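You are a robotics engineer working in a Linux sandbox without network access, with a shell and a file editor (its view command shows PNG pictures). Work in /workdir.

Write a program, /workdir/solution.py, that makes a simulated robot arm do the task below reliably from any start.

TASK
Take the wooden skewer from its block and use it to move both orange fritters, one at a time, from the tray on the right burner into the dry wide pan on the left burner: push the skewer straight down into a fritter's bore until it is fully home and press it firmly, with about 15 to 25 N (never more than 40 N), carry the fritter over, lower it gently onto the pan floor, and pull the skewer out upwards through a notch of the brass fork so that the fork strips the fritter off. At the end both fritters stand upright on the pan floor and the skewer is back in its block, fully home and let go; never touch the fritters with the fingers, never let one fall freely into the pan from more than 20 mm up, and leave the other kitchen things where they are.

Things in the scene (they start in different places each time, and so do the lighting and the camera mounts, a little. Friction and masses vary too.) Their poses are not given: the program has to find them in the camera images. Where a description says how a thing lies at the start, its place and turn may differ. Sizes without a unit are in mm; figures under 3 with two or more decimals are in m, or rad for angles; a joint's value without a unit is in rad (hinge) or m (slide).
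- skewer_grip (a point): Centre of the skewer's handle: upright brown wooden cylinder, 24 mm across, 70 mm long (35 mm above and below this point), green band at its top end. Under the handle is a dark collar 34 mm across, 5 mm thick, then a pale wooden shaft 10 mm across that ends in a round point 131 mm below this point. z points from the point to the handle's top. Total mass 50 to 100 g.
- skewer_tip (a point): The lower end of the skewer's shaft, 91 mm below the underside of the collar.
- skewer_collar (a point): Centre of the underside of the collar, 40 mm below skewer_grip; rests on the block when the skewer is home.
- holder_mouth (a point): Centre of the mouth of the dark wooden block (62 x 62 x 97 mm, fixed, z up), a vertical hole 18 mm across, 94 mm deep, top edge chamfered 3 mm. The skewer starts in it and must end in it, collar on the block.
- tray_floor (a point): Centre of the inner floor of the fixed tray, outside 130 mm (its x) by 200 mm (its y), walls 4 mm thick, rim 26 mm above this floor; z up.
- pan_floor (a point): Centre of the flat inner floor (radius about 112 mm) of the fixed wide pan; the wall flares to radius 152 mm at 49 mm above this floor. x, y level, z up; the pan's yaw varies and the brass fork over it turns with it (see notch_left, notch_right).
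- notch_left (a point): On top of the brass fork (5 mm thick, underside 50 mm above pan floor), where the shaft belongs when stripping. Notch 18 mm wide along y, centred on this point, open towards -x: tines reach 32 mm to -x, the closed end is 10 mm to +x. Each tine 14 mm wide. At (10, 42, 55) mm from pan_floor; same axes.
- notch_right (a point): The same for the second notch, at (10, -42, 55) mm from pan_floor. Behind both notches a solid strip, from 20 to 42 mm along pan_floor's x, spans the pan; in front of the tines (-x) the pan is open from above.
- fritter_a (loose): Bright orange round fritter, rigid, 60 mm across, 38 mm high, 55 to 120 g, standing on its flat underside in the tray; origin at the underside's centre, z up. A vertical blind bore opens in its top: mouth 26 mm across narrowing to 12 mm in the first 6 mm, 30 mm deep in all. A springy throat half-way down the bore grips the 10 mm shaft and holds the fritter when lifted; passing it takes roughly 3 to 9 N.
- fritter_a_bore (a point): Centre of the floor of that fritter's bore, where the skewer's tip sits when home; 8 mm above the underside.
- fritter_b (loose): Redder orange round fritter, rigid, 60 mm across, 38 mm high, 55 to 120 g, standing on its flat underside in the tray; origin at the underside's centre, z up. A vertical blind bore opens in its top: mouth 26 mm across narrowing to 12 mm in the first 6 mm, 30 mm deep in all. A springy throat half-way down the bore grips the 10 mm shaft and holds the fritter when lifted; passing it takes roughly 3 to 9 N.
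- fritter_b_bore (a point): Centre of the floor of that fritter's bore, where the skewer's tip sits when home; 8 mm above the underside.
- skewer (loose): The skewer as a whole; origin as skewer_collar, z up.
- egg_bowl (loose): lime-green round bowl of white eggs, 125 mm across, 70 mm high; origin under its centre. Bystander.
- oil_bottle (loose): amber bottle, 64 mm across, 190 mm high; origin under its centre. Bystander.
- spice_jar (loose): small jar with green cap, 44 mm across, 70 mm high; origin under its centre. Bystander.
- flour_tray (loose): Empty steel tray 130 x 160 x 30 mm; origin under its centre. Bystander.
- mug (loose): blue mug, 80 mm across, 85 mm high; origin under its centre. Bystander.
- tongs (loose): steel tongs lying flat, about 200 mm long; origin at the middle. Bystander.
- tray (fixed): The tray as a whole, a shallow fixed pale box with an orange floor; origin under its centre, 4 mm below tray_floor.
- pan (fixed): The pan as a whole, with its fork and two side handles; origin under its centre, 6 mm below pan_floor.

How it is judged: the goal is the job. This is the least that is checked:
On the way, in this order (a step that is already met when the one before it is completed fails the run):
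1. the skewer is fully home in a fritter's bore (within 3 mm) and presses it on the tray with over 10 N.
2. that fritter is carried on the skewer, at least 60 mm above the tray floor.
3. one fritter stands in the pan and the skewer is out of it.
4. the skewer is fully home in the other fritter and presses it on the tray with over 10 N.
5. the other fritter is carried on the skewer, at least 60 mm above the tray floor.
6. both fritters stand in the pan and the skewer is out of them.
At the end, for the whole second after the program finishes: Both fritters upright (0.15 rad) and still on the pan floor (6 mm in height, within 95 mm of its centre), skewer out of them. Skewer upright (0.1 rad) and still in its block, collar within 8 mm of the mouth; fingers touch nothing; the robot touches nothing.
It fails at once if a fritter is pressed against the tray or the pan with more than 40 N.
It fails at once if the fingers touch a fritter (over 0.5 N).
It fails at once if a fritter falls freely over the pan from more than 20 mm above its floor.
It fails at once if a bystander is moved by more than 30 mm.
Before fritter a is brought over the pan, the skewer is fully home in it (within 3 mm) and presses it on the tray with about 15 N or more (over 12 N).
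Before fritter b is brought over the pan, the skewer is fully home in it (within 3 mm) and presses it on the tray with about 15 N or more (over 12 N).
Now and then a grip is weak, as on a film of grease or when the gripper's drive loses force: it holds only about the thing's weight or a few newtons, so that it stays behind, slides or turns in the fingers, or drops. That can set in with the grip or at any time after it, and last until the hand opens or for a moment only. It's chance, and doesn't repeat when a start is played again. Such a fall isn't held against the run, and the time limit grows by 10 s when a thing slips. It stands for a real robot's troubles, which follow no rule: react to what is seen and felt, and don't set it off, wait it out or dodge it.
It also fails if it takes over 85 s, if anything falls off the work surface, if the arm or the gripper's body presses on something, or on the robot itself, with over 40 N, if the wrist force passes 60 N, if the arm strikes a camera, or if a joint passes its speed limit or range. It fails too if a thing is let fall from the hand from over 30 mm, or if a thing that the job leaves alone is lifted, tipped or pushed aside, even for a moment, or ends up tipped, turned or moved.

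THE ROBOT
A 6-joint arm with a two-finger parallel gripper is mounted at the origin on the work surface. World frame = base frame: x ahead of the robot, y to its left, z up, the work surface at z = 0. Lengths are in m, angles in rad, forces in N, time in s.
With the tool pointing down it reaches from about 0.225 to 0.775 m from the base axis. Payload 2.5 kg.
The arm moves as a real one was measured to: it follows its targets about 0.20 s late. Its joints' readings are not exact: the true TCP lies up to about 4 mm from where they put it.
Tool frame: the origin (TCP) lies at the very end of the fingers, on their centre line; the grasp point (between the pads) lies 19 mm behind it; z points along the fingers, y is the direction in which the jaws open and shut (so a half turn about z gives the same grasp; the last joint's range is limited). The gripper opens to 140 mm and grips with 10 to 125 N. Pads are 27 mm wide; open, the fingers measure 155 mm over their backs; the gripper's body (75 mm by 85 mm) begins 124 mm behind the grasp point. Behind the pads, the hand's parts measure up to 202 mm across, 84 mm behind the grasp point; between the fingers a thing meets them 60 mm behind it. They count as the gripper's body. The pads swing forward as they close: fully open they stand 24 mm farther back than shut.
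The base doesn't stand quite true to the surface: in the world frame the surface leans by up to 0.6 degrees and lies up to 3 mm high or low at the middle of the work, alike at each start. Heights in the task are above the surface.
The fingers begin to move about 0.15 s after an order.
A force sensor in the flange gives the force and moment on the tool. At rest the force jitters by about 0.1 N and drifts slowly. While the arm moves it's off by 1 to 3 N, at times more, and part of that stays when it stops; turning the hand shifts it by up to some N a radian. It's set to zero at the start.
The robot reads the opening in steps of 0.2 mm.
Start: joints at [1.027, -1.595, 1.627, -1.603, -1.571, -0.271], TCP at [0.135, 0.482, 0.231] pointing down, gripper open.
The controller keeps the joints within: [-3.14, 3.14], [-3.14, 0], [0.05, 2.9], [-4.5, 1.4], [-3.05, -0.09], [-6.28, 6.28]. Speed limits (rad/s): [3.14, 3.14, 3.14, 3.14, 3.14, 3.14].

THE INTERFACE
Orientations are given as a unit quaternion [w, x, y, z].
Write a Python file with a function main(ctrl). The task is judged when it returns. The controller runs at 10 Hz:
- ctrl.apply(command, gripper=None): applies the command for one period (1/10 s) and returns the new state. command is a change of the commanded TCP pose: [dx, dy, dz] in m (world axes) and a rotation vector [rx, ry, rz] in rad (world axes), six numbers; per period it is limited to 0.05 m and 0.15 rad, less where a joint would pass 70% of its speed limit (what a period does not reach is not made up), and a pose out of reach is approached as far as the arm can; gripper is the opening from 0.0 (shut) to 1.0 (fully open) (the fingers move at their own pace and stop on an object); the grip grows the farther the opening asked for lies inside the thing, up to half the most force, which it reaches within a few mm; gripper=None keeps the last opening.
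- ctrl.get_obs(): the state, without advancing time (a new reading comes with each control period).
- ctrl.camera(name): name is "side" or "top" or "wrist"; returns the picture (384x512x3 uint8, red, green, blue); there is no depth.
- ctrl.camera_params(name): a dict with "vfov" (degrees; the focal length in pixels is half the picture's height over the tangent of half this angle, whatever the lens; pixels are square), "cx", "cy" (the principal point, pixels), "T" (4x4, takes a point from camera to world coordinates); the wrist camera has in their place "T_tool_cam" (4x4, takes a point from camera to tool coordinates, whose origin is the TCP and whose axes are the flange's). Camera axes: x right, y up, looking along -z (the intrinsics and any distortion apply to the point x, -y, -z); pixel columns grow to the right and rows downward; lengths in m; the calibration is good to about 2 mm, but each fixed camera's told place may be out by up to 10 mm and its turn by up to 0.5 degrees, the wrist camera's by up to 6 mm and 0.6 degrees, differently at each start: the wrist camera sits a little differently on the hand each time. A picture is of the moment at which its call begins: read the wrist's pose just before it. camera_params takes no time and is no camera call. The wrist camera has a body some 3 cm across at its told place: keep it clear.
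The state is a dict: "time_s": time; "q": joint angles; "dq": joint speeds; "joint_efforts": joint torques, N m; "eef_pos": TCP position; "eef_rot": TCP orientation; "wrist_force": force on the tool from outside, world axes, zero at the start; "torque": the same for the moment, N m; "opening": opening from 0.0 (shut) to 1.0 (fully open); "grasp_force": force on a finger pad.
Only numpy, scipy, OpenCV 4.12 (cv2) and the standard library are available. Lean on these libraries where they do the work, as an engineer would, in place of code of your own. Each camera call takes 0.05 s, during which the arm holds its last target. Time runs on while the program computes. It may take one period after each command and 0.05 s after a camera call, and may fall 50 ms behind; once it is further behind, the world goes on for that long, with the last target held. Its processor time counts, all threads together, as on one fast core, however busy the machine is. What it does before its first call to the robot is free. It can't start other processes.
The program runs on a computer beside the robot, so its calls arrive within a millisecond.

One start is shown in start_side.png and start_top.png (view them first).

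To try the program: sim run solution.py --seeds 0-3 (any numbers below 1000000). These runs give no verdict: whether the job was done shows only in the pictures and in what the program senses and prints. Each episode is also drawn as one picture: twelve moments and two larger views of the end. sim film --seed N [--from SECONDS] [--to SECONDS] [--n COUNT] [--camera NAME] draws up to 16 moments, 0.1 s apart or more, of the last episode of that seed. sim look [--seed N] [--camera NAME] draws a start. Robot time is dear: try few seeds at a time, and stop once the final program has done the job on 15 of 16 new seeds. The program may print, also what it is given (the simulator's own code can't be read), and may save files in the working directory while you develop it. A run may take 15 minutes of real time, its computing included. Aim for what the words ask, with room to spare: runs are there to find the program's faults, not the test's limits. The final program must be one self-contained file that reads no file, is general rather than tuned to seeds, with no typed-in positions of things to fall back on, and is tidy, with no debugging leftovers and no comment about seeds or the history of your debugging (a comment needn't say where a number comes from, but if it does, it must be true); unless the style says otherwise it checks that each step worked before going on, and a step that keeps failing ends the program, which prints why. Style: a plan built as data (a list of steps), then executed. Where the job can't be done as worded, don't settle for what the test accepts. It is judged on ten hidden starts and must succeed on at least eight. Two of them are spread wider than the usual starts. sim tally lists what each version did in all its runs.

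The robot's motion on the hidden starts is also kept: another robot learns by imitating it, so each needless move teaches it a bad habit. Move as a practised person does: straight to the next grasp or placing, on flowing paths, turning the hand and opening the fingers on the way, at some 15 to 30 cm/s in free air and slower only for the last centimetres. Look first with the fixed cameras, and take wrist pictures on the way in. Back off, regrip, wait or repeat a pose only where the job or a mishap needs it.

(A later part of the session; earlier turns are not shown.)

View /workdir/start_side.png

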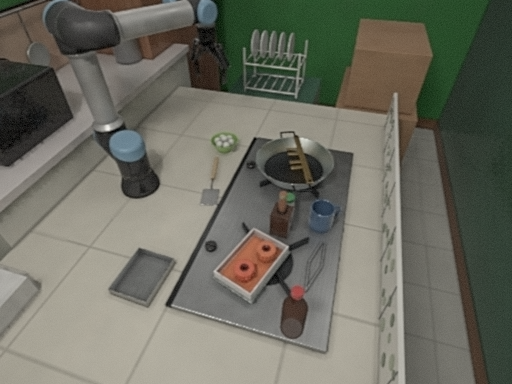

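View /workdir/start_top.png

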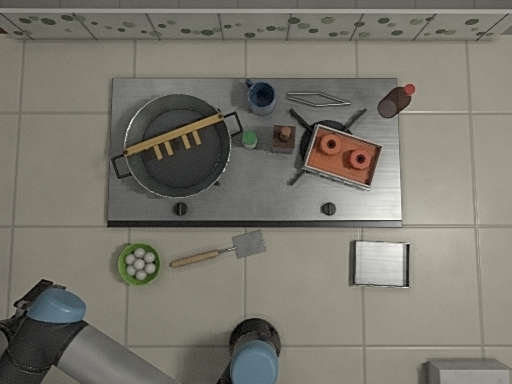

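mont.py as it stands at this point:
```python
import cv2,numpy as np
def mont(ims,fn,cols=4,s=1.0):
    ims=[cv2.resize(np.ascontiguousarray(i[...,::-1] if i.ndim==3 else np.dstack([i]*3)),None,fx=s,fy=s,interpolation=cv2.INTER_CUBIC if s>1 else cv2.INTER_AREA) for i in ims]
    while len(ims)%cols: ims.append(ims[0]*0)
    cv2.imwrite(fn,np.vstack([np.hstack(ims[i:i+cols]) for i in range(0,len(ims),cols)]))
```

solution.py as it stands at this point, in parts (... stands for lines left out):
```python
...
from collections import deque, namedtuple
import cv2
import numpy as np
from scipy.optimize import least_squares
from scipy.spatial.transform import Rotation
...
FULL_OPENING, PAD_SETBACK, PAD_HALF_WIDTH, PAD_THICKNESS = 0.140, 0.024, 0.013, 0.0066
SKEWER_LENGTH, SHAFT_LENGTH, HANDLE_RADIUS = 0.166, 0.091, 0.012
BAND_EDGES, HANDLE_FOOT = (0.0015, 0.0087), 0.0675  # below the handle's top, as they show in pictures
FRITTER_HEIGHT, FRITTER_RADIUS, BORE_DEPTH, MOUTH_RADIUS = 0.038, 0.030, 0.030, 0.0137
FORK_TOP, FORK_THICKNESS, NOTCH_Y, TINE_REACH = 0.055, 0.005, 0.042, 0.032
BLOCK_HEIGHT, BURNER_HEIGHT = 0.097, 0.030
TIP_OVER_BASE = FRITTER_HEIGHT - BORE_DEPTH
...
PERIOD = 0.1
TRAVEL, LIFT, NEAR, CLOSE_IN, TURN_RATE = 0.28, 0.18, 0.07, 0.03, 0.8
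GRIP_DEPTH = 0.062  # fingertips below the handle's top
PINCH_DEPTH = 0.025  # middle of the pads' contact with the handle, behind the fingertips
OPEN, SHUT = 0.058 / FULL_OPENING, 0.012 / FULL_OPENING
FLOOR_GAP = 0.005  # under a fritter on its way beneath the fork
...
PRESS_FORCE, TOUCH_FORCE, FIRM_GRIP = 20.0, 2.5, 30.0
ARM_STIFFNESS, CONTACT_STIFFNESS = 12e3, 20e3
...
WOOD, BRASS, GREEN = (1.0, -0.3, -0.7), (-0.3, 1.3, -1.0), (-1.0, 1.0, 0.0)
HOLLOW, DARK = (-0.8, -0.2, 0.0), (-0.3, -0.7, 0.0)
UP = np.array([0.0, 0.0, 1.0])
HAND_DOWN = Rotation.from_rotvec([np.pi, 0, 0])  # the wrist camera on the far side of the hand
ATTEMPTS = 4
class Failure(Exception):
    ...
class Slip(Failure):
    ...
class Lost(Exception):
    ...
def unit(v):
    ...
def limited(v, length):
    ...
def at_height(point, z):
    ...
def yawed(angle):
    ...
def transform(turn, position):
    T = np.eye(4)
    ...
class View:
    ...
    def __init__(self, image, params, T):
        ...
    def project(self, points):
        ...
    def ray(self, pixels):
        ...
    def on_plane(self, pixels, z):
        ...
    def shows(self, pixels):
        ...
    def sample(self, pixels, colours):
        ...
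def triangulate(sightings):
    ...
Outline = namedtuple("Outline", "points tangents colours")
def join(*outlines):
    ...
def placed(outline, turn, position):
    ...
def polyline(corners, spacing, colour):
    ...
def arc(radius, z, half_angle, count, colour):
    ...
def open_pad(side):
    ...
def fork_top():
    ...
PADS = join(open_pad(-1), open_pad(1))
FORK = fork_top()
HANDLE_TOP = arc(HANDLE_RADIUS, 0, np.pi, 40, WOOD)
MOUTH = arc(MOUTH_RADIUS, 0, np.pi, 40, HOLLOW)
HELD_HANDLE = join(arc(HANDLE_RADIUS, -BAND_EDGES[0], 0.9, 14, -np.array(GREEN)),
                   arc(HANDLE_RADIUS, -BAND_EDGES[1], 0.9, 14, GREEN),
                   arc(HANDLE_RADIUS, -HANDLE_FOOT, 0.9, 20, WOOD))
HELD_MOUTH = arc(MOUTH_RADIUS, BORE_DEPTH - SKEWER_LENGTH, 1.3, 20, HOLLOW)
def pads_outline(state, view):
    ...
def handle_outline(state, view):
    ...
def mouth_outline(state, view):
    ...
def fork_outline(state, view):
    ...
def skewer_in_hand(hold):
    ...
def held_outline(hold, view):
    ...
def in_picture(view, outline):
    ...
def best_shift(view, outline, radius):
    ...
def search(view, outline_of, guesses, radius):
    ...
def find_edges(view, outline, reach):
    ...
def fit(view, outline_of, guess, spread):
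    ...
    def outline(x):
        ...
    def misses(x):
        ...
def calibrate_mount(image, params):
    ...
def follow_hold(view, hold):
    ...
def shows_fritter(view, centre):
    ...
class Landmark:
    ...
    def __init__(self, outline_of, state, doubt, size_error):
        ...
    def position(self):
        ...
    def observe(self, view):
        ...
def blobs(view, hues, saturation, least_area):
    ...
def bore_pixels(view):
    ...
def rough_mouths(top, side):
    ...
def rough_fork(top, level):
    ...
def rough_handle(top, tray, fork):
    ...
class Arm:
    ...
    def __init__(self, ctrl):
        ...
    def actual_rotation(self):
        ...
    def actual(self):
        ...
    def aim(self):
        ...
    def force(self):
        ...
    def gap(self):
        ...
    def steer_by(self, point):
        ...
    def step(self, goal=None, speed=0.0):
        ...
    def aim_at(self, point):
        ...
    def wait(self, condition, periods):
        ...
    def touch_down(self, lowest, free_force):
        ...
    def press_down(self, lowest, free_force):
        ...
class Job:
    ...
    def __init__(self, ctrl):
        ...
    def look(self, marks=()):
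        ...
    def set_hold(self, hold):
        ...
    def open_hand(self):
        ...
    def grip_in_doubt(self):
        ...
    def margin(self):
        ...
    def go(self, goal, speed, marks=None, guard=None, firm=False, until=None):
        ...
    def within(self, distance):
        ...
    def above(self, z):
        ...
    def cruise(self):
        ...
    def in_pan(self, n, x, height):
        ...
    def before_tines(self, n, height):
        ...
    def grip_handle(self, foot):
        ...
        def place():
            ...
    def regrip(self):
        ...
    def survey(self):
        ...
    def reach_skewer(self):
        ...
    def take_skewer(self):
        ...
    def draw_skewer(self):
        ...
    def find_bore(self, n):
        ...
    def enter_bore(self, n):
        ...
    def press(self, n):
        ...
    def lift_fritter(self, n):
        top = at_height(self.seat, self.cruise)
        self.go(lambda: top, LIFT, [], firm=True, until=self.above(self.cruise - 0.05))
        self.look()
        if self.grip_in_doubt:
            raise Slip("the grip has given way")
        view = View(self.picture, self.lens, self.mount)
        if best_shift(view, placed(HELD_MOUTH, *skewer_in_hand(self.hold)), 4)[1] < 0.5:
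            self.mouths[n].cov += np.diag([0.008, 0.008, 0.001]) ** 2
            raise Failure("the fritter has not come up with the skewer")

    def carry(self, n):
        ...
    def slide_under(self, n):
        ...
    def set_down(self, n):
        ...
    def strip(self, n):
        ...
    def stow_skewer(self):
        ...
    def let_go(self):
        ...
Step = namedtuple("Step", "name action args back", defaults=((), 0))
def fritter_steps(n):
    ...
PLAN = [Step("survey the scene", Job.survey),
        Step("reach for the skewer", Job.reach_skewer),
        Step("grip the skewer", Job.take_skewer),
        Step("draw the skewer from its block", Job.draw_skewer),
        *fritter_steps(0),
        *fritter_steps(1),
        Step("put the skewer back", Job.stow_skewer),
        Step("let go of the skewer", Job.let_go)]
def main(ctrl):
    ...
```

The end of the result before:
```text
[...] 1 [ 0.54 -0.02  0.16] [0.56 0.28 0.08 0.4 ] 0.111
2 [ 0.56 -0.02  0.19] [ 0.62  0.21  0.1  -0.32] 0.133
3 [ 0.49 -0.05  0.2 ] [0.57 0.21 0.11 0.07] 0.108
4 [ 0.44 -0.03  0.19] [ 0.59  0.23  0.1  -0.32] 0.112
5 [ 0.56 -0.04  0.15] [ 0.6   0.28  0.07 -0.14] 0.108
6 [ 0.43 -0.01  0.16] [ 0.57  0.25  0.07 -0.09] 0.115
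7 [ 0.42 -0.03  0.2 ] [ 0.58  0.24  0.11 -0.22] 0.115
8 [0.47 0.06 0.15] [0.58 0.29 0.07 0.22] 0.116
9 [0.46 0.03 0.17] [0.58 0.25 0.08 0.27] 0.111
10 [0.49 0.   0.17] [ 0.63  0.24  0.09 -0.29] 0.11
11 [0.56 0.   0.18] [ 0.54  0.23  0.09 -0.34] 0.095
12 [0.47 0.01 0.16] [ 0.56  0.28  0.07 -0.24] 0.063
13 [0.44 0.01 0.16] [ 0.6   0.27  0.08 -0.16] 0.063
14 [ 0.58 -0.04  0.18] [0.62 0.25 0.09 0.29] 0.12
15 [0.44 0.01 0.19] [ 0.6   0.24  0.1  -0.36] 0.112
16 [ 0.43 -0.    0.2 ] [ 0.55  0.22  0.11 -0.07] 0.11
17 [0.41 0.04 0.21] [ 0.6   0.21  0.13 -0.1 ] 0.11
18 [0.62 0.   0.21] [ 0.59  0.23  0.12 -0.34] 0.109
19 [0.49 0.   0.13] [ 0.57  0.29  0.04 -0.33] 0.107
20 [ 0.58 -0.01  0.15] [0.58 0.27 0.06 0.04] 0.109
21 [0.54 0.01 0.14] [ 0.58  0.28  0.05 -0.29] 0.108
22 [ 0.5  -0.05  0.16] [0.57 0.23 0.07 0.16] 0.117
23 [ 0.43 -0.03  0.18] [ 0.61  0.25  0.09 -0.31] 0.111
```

```bash
cd /workdir; sed -i 's/4)\[1\] < 0.5:/4)[1] < 0.65:/' solution.py; cat > dev.sh <<'E'
#!/bin/bash
cd /workdir; cat solution.py devtail.py $2 > dev.py; sim run dev.py --seeds $1
E
chmod +x dev.sh; ./dev.sh 4-6
```

```text
seed 4: ran (20.7 s)
  peaks (forces smoothed over 0.04 s; joint_speed as a share of its limit): {'wrist_N': 19.05, 'joint_speed': 0.24}
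  printed:
    17.4 Trying again to set the first fritter down: the grip has given way.
    19.4 Stopped: could not strip the first fritter off: the fritter does not show under the fork.
    survey@0.0(0) reach_skewer@2.7(6) take_skewer@4.3(8) hold[  0.   -0.3 -61.7  -4.6   0.2] draw_skewer@5.3(7) find_bore0@6.8(1) enter_bore0@8.3(4) press0@9.3(17) dz-0.4 F19.7 lift_fritter0@10.1(22) carry0@12.8(2) slide_under0@16.4(3) set_down0@17.4(3) dz-0.5 set_down0@18.3(0) dz0.0 strip0@19.4(4)
    weak [(12.2, 8.2)] 1
    d/r_19901779.pkl
seed 5: ran (36.3 s)
  peaks (forces smoothed over 0.04 s; joint_speed as a share of its limit): {'wrist_N': 20.8, 'joint_speed': 0.22}
  printed:
    35.0 Done: both fritters are in the pan and the skewer is back in its block.
    survey@0.0(0) reach_skewer@3.0(5) take_skewer@4.6(7) hold[  0.2   0.2 -61.7   1.9  -0.5] draw_skewer@5.5(6) find_bore0@6.8(2) enter_bore0@8.4(3) press0@9.3(19) dz0.1 F20.5 lift_fritter0@10.0(23) carry0@12.9(2) slide_under0@14.8(1) set_down0@15.7(5) dz-0.4 strip0@16.7(7) find_bore1@19.8(2) enter_bore1@21.4(3) press1@22.1(20) dz0.7 F21.7 lift_fritter1@22.9(24) carry1@25.8(2) slide_under1@27.6(1) set_down1@28.6(6) dz-0.3 strip1@29.6(9) stow_skewer@33.6(10) dz-0.1 let_go@35.0(10)
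    d/r_19938633.pkl
seed 6: ran (37.4 s)
  peaks (forces smoothed over 0.04 s; joint_speed as a share of its limit): {'wrist_N': 19.95, 'joint_speed': 0.24}
  printed:
    36.0 Done: both fritters are in the pan and the skewer is back in its block.
    survey@0.0(0) reach_skewer@2.7(6) take_skewer@4.2(6) hold[ -0.3  -0.4 -61.7  -0.2  -1.2] draw_skewer@5.2(6) find_bore0@6.7(2) enter_bore0@8.2(2) press0@9.7(18) dz-3.5 F19.4 lift_fritter0@10.3(22) carry0@13.0(3) slide_under0@14.8(1) set_down0@16.4(6) dz-4.9 strip0@17.4(9) find_bore1@20.3(2) enter_bore1@21.9(3) press1@22.9(17) dz-1.7 F19.7 lift_fritter1@23.6(23) carry1@26.3(2) slide_under1@28.1(1) set_down1@29.8(5) dz-5.0 strip1@30.8(7) stow_skewer@34.8(13) dz-0.0 let_go@36.0(13)
    d/r_19938887.pkl
seed 4 drawn, picture: /workdir/pics/film_8_4.png
seed 5 drawn, picture: /workdir/pics/film_8_5.png
seed 6 drawn, picture: /workdir/pics/film_8_6.png
3 run
```

```bash
cd /workdir; cat > show.py <<'E'
from mont import *;import pickle,sys
D=pickle.load(open(sys.argv[1],'rb'));a,b=float(sys.argv[2]),float(sys.argv[3])
np.set_printoptions(precision=1,suppress=True,linewidth=200)
if len(sys.argv)<5:
 for t,p,o,g in D['log']:
  if a<=o['time_s']<=b: print(t,round(o['time_s'],2),o['eef_pos']*1e3,(o['eef_pos']-p)*1e3,o['wrist_force'],round(o['opening']*140,1),round(o['grasp_force'],1))
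S=[s for s in D['shots'] if a<=s[2]['time_s']<=b and s[1]=='wrist'];ims=[]
for s in S:
  im=s[3][110:340,120:330].copy();cv2.putText(im,'%.1f %s'%(s[2]['time_s'],s[0]),(2,12),0,.4,(0,255,255));ims.append(im)
  print(round(s[2]['time_s'],2),None if s[4] is None else s[4]*1e3)
mont(ims,'m1.png',6,1.4)
E
python3 show.py d/r_19901779.pkl 11.5 20
```

View /workdir/m1.png

```text
carry0 11.5 [575.   56.8 257.9] [  2.1 -50.5  -0.1] [ 1.7  4.9 -2. ] 22.7 60.8
carry0 11.65 [573.9  92.9 257.9] [  1.7 -42.5  -0.1] [ 0.8  5.  -1.6] 22.7 60.9
carry0 11.75 [573.3 115.2 257.9] [  1.9 -48.1  -0.1] [ 0.7  5.2 -1.7] 22.7 60.9
carry0 11.85 [572.8 140.6 258. ] [  2.1 -50.7  -0.1] [ 0.3  4.3 -0.8] 22.7 60.9
carry0 12.0 [571.7 176.7 257.9] [  2.2 -42.6  -0.1] [ 1.   4.1 -1.1] 22.7 60.9
carry0 12.1 [570.9 199.1 258. ] [  3.2 -48.1  -0.1] [ 0.4  4.4 -1.1] 22.7 62.7
carry0 12.2 [569.6 224.3 258. ] [  3.9 -45.8   0. ] [ 0.7  5.5 -0.8] 23.7 8.2
carry0 12.4 [566.6 262.  257.7] [  2.1 -21.7   4.4] [ 0.7  4.8 -0.9] 22.5 60.8
carry0 12.5 [565.7 273.2 255.4] [  1.5 -14.8  11.4] [ 0.2  5.4 -0.5] 22.5 60.8
carry0 12.6 [564.9 281.3 249.3] [ 0.8 -6.5 19.3] [ 0.4  6.4 -0.6] 22.5 60.8
carry0 12.75 [564.3 286.4 235.7] [ 0.3 -1.4 19.7] [-0.2  5.7 -0.6] 22.5 60.8
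carry0 12.85 [564.3 287.3 225.5] [ 0.3 -0.4 22. ] [ 0.2  5.5 -0.9] 22.5 60.8
slide_under0 12.95 [564.2 287.6 213.8] [ 0.2 -0.  20.6] [ 0.3  5.2 -1.2] 22.5 60.8
slide_under0 13.05 [564.1 287.7 202.7] [ 0.2  0.1 17.4] [ 0.1  5.7 -0.9] 22.5 60.8
slide_under0 13.15 [564.  287.7 193.1] [ 0.1  0.  13.5] [ 0.5  5.3 -1.7] 22.5 60.8
slide_under0 13.3 [563.9 287.6 183.2] [-0.1 -0.   7.9] [ 0.5  5.7 -1. ] 22.5 60.8
slide_under0 13.4 [563.8 287.6 179. ] [-0.1 -0.   3.7] [ 0.2  5.5 -1.5] 22.5 60.8
slide_under0 13.5 [563.8 287.6 176.7] [-0.1 -0.1  1.3] [ 0.2  5.4 -1.7] 22.5 60.8
slide_under0 13.6 [563.9 287.6 175.7] [-0.1 -0.   0.8] [ 0.3  5.5 -1.1] 22.5 60.8
slide_under0 13.7 [563.9 287.6 175.2] [-0.1 -0.1  1.1] [ 0.3  5.7 -1.2] 22.5 60.8
slide_under0 13.8 [563.9 287.6 174.6] [-0.  -0.   1.1] [ 0.6  5.5 -1.2] 22.5 60.8
slide_under0 13.9 [563.9 287.6 173.9] [-0.1  0.   1. ] [ 0.6  5.7 -1.2] 22.5 60.8
slide_under0 14.0 [563.9 287.6 173.3] [-0.1 -0.   1.1] [ 0.6  5.7 -1. ] 22.5 60.8
slide_under0 14.1 [563.9 287.6 172.6] [-0.1 -0.   1. ] [ 0.5  5.5 -1.1] 22.5 60.8
slide_under0 14.2 [563.9 287.6 172. ] [-0.1 -0.   1.1] [ 0.4  5.1 -1. ] 22.5 60.8
slide_under0 14.3 [563.9 287.6 171.3] [-0.1 -0.   1. ] [ 0.5  5.5 -1.4] 22.5 60.8
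slide_under0 14.4 [563.8 287.6 170.7] [-0.1  0.   1. ] [ 0.7  5.4 -1.3] 22.5 60.8
slide_under0 14.5 [563.9 287.6 170. ] [-0.1 -0.   1.1] [ 0.4  5.5 -0.9] 22.5 60.8
slide_under0 14.6 [563.9 287.6 169.4] [-0.1 -0.   1. ] [ 0.5  5.4 -1.1] 22.5 60.8
slide_under0 14.7 [563.9 287.6 168.7] [-0.1  0.   1.1] [ 0.4  5.5 -1.2] 22.5 60.8
slide_under0 14.8 [563.8 287.6 168.1] [-0.1  0.   1. ] [ 0.7  5.2 -1. ] 22.5 60.8
slide_under0 14.9 [563.9 287.6 167.4] [-0.1 -0.   1.1] [ 0.6  5.4 -1.2] 22.5 60.8
slide_under0 15.0 [564.  287.7 167. ] [0.  0.  1.3] [-0.   4.9  1.7] 22.5 60.8
slide_under0 15.1 [564.  287.6 166.6] [ 0.  -0.  -2.1] [0.5 4.9 0.7] 22.5 60.8
slide_under0 15.2 [564.  287.5 167.3] [-2.1  0.6 -3.1] [ 0.5  5.  -1.3] 22.5 60.8
slide_under0 15.3 [565.1 287.2 168.9] [-5.5  1.9 -3.2] [ 0.4  5.9 -1.8] 22.5 60.8
slide_under0 15.4 [567.9 286.3 170.5] [-9.2  3.2 -1.6] [-0.   5.2 -1.3] 22.5 60.8
slide_under0 15.55 [574.4 284.  171.6] [-9.4  3.2 -0.5] [ 0.1  5.2 -1.4] 22.5 60.8
slide_under0 15.65 [579.2 282.4 171.8] [-11.2   3.9  -0.3] [ 0.2  5.7 -1.3] 22.5 60.8
slide_under0 15.75 [585.1 280.4 171.9] [-11.9   4.1  -0.1] [-0.2  5.7 -1.3] 22.5 60.8
slide_under0 15.9 [593.5 277.4 171.9] [-10.1   3.5  -0.1] [ 0.2  5.2 -1.2] 22.5 60.8
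slide_under0 16.0 [598.9 275.6 171.9] [-11.4   4.   -0.1] [-0.   5.1 -1.5] 22.5 60.8
slide_under0 16.1 [604.9 273.6 171.9] [-12.    4.2  -0.1] [-0.1  5.3 -1.5] 22.5 60.8
slide_under0 16.25 [613.4 270.6 171.9] [-10.1   3.5  -0.1] [-0.6  5.2 -1.6] 22.5 60.8
slide_under0 16.35 [618.6 268.8 171.9] [-9.6  3.3 -0.1] [-0.   5.3 -1.5] 22.5 60.8
slide_under0 16.45 [623.7 267.  172. ] [-7.1  2.4 -0.1] [ 0.5  5.7 -1.2] 22.5 60.8
set_down0 16.6 [628.7 265.2 171.8] [-2.4  0.8  1.5] [ 0.8  5.2 -1.4] 22.5 60.8
set_down0 16.7 [630.  264.8 171. ] [-1.   0.3  1. ] [ 0.7  5.3 -1.3] 22.5 60.8
set_down0 16.8 [630.6 264.6 170.3] [-0.4  0.1  1. ] [ 0.3  5.3 -1.3] 22.5 60.8
set_down0 16.9 [630.9 264.5 169.7] [-0.2  0.   1.1] [ 0.1  5.2 -1.2] 22.5 60.8
set_down0 17.0 [630.9 264.5 169.1] [-0.1  0.   1.1] [ 0.   5.5 -1.2] 22.5 60.8
set_down0 17.1 [631.  264.5 168.4] [-0.1 -0.   1. ] [ 0.1  5.4 -1.4] 22.5 60.8
set_down0 17.2 [631.  264.5 167.8] [-0.1  0.   1.1] [ 0.1  5.5 -1.1] 22.5 60.8
set_down0 17.3 [631.  264.5 167.1] [-0.1 -0.   1.1] [ 0.3  5.5 -1.2] 22.5 60.8
set_down0 17.4 [631.  264.5 166.5] [-0.  -0.   1.1] [0.6 5.6 1.5] 22.5 60.8
set_down0+ 17.55 [631.1 264.5 166.1] [ 0.1  0.  -0.4] [0.5 5.4 1.7] 22.5 60.8
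set_down0+ 17.65 [631.  264.5 166.1] [ 0.   0.  -0.4] [0.6 5.6 0.1] 32.4 0.0
set_down0+ 17.75 [631.  264.4 166.3] [ 0.  -0.  -0.2] [0.6 5.4 0.3] 56.5 0.0
set_down0+ 17.9 [631.  264.5 166.4] [-0.6 -0.1  0.3] [ 0.6  5.7 -0. ] 57.9 0.0
set_down0+ 18.0 [631.3 264.6 166.3] [-0.9 -0.2  0.6] [0.5 5.7 0.1] 57.9 0.0
set_down0+ 18.1 [631.8 264.7 166. ] [-1.1 -0.3  0.7] [0.4 5.3 0.1] 48.2 0.0
set_down0+ 18.2 [632.4 264.9 165.7] [-0.5 -0.1  0.4] [0.5 2.1 1.2] 23.5 15.8
set_down0+ 18.3 [632.6 264.9 165.3] [-0.3 -0.   0. ] [-0.4  4.9 -0.1] 22.5 60.8
strip0 18.45 [632.7 264.9 165.4] [ 0.9 -0.  -2.3] [ 0.2  5.4 -1. ] 22.5 60.8
strip0 18.55 [632.2 264.9 166.3] [ 1.7 -0.  -6. ] [ 0.4  5.  -1.8] 22.5 60.8
strip0 18.65 [631.3 264.9 169.3] [  2.   -0.1 -10. ] [ 0.2  5.3 -1.8] 22.5 60.8
strip0 18.8 [629.9 264.9 176.2] [  0.7   0.  -10.1] [ 0.2  5.2 -2. ] 22.5 60.8
strip0 18.9 [629.3 264.9 181.1] [  0.2   0.  -11.2] [ 0.1  5.  -4.3] 22.5 60.9
strip0 19.0 [629.2 264.9 187.1] [  0.1   0.  -14.9] [ 0.4  5.4 -0.8] 22.5 60.9
strip0 19.1 [629.2 264.9 195.1] [  0.1   0.  -20.2] [ 0.7  5.3 -1.4] 22.5 64.2
strip0 19.2 [629.2 265.  205.8] [  0.1   0.  -27.6] [ 0.3  4.9 -1.6] 22.5 64.2
strip0 19.35 [629.4 265.  225.1] [  0.3   0.1 -22.4] [ 0.3  5.7 -0.3] 22.5 64.2
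11.5 [  0.   -0.3 -61.7  -4.6   0.2]
11.85 [  0.   -0.3 -61.7  -4.6   0.2]
12.2 [  0.   -0.3 -61.7  -4.6   0.2]
12.2 [  0.   -0.3 -61.7  -4.6   0.2]
12.6 [  0.   -0.4 -58.4  -0.9  -0.8]
13.15 [  0.   -0.4 -58.4  -0.9  -0.8]
15.4 [  0.   -0.4 -58.4  -0.9  -0.8]
15.75 [  0.   -0.4 -58.4  -0.9  -0.8]
16.1 [  0.   -0.4 -58.4  -0.9  -0.8]
16.45 [  0.   -0.4 -58.4  -0.9  -0.8]
17.4 [  0.   -0.4 -58.4  -0.9  -0.8]
17.75 None
18.3 None
18.65 [  3.    0.1 -62.  -33.2  -2.3]
19.2 [  3.    0.1 -62.  -33.2  -2.3]
19.35 [  3.    0.1 -62.  -33.2  -2.3]
```

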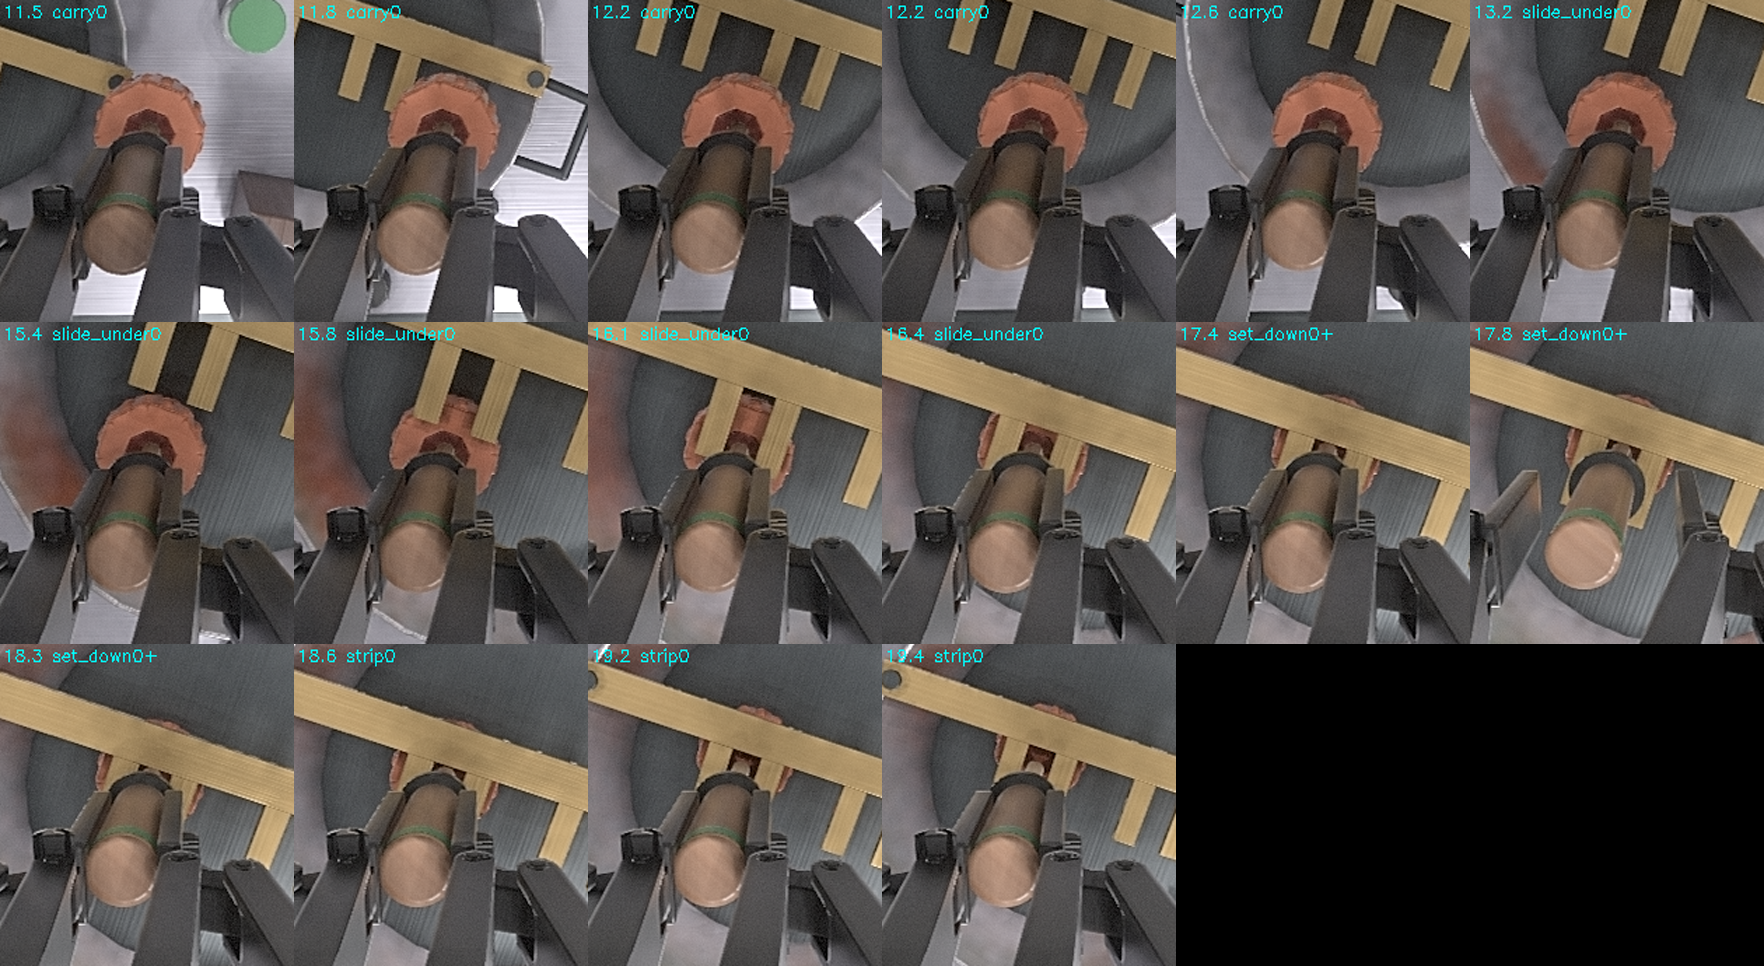

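```bash
cd /workdir; cat > t6.py <<'E'
import pickle,glob
from solution import *
for fn in sorted(glob.glob('d/r_*')):
  D=pickle.load(open(fn,'rb'))
  for n in '01':
    S=[s for s in D['shots'] if s[0]=='strip'+n]; L=[l for l in D['log'] if l[0]=='strip'+n]
    if not S: continue
    c=L[0][2]['eef_pos']+[0,0,-.104+.03];o=S[-1][2]
    w=View(S[-1][3],D['p']['wrist'],transform(Rotation.from_quat(o['eef_rot'],scalar_first=True).as_matrix(),o['eef_pos'])@D['M'])
    out=[]
    for dy in(0,(-.084,.084)[int(n)]):
      p=w.project(c+[0,dy,0]);size=int(2.4*.03*w.focal/np.linalg.norm(c-w.eye))
      r,g,b=cv2.split(cv2.getRectSubPix(w.image,(size,size),tuple(p)))
      out.append([round(float(np.mean(m)),3) for m in(r-g>.2*(r+g)+4,(r-g>.15*(r+g))&(r-g>1.5*(g-b))&(r-g>12),(r-g>.12*(r+g))&(r-g>1.6*(g-b))&(r-g>12))])
    print(fn,n,out)
E
python3 t6.py
```

```text
d/r_19901779.pkl 0 [[0.029, 0.059, 0.077], [0.0, 0.0, 0.0]]
d/r_19938633.pkl 0 [[0.039, 0.057, 0.065], [0.0, 0.0, 0.0]]
d/r_19938633.pkl 1 [[0.048, 0.078, 0.083], [0.118, 0.153, 0.158]]
d/r_19938887.pkl 0 [[0.038, 0.087, 0.107], [0.0, 0.0, 0.0]]
d/r_19938887.pkl 1 [[0.056, 0.1, 0.112], [0.098, 0.14, 0.149]]
```

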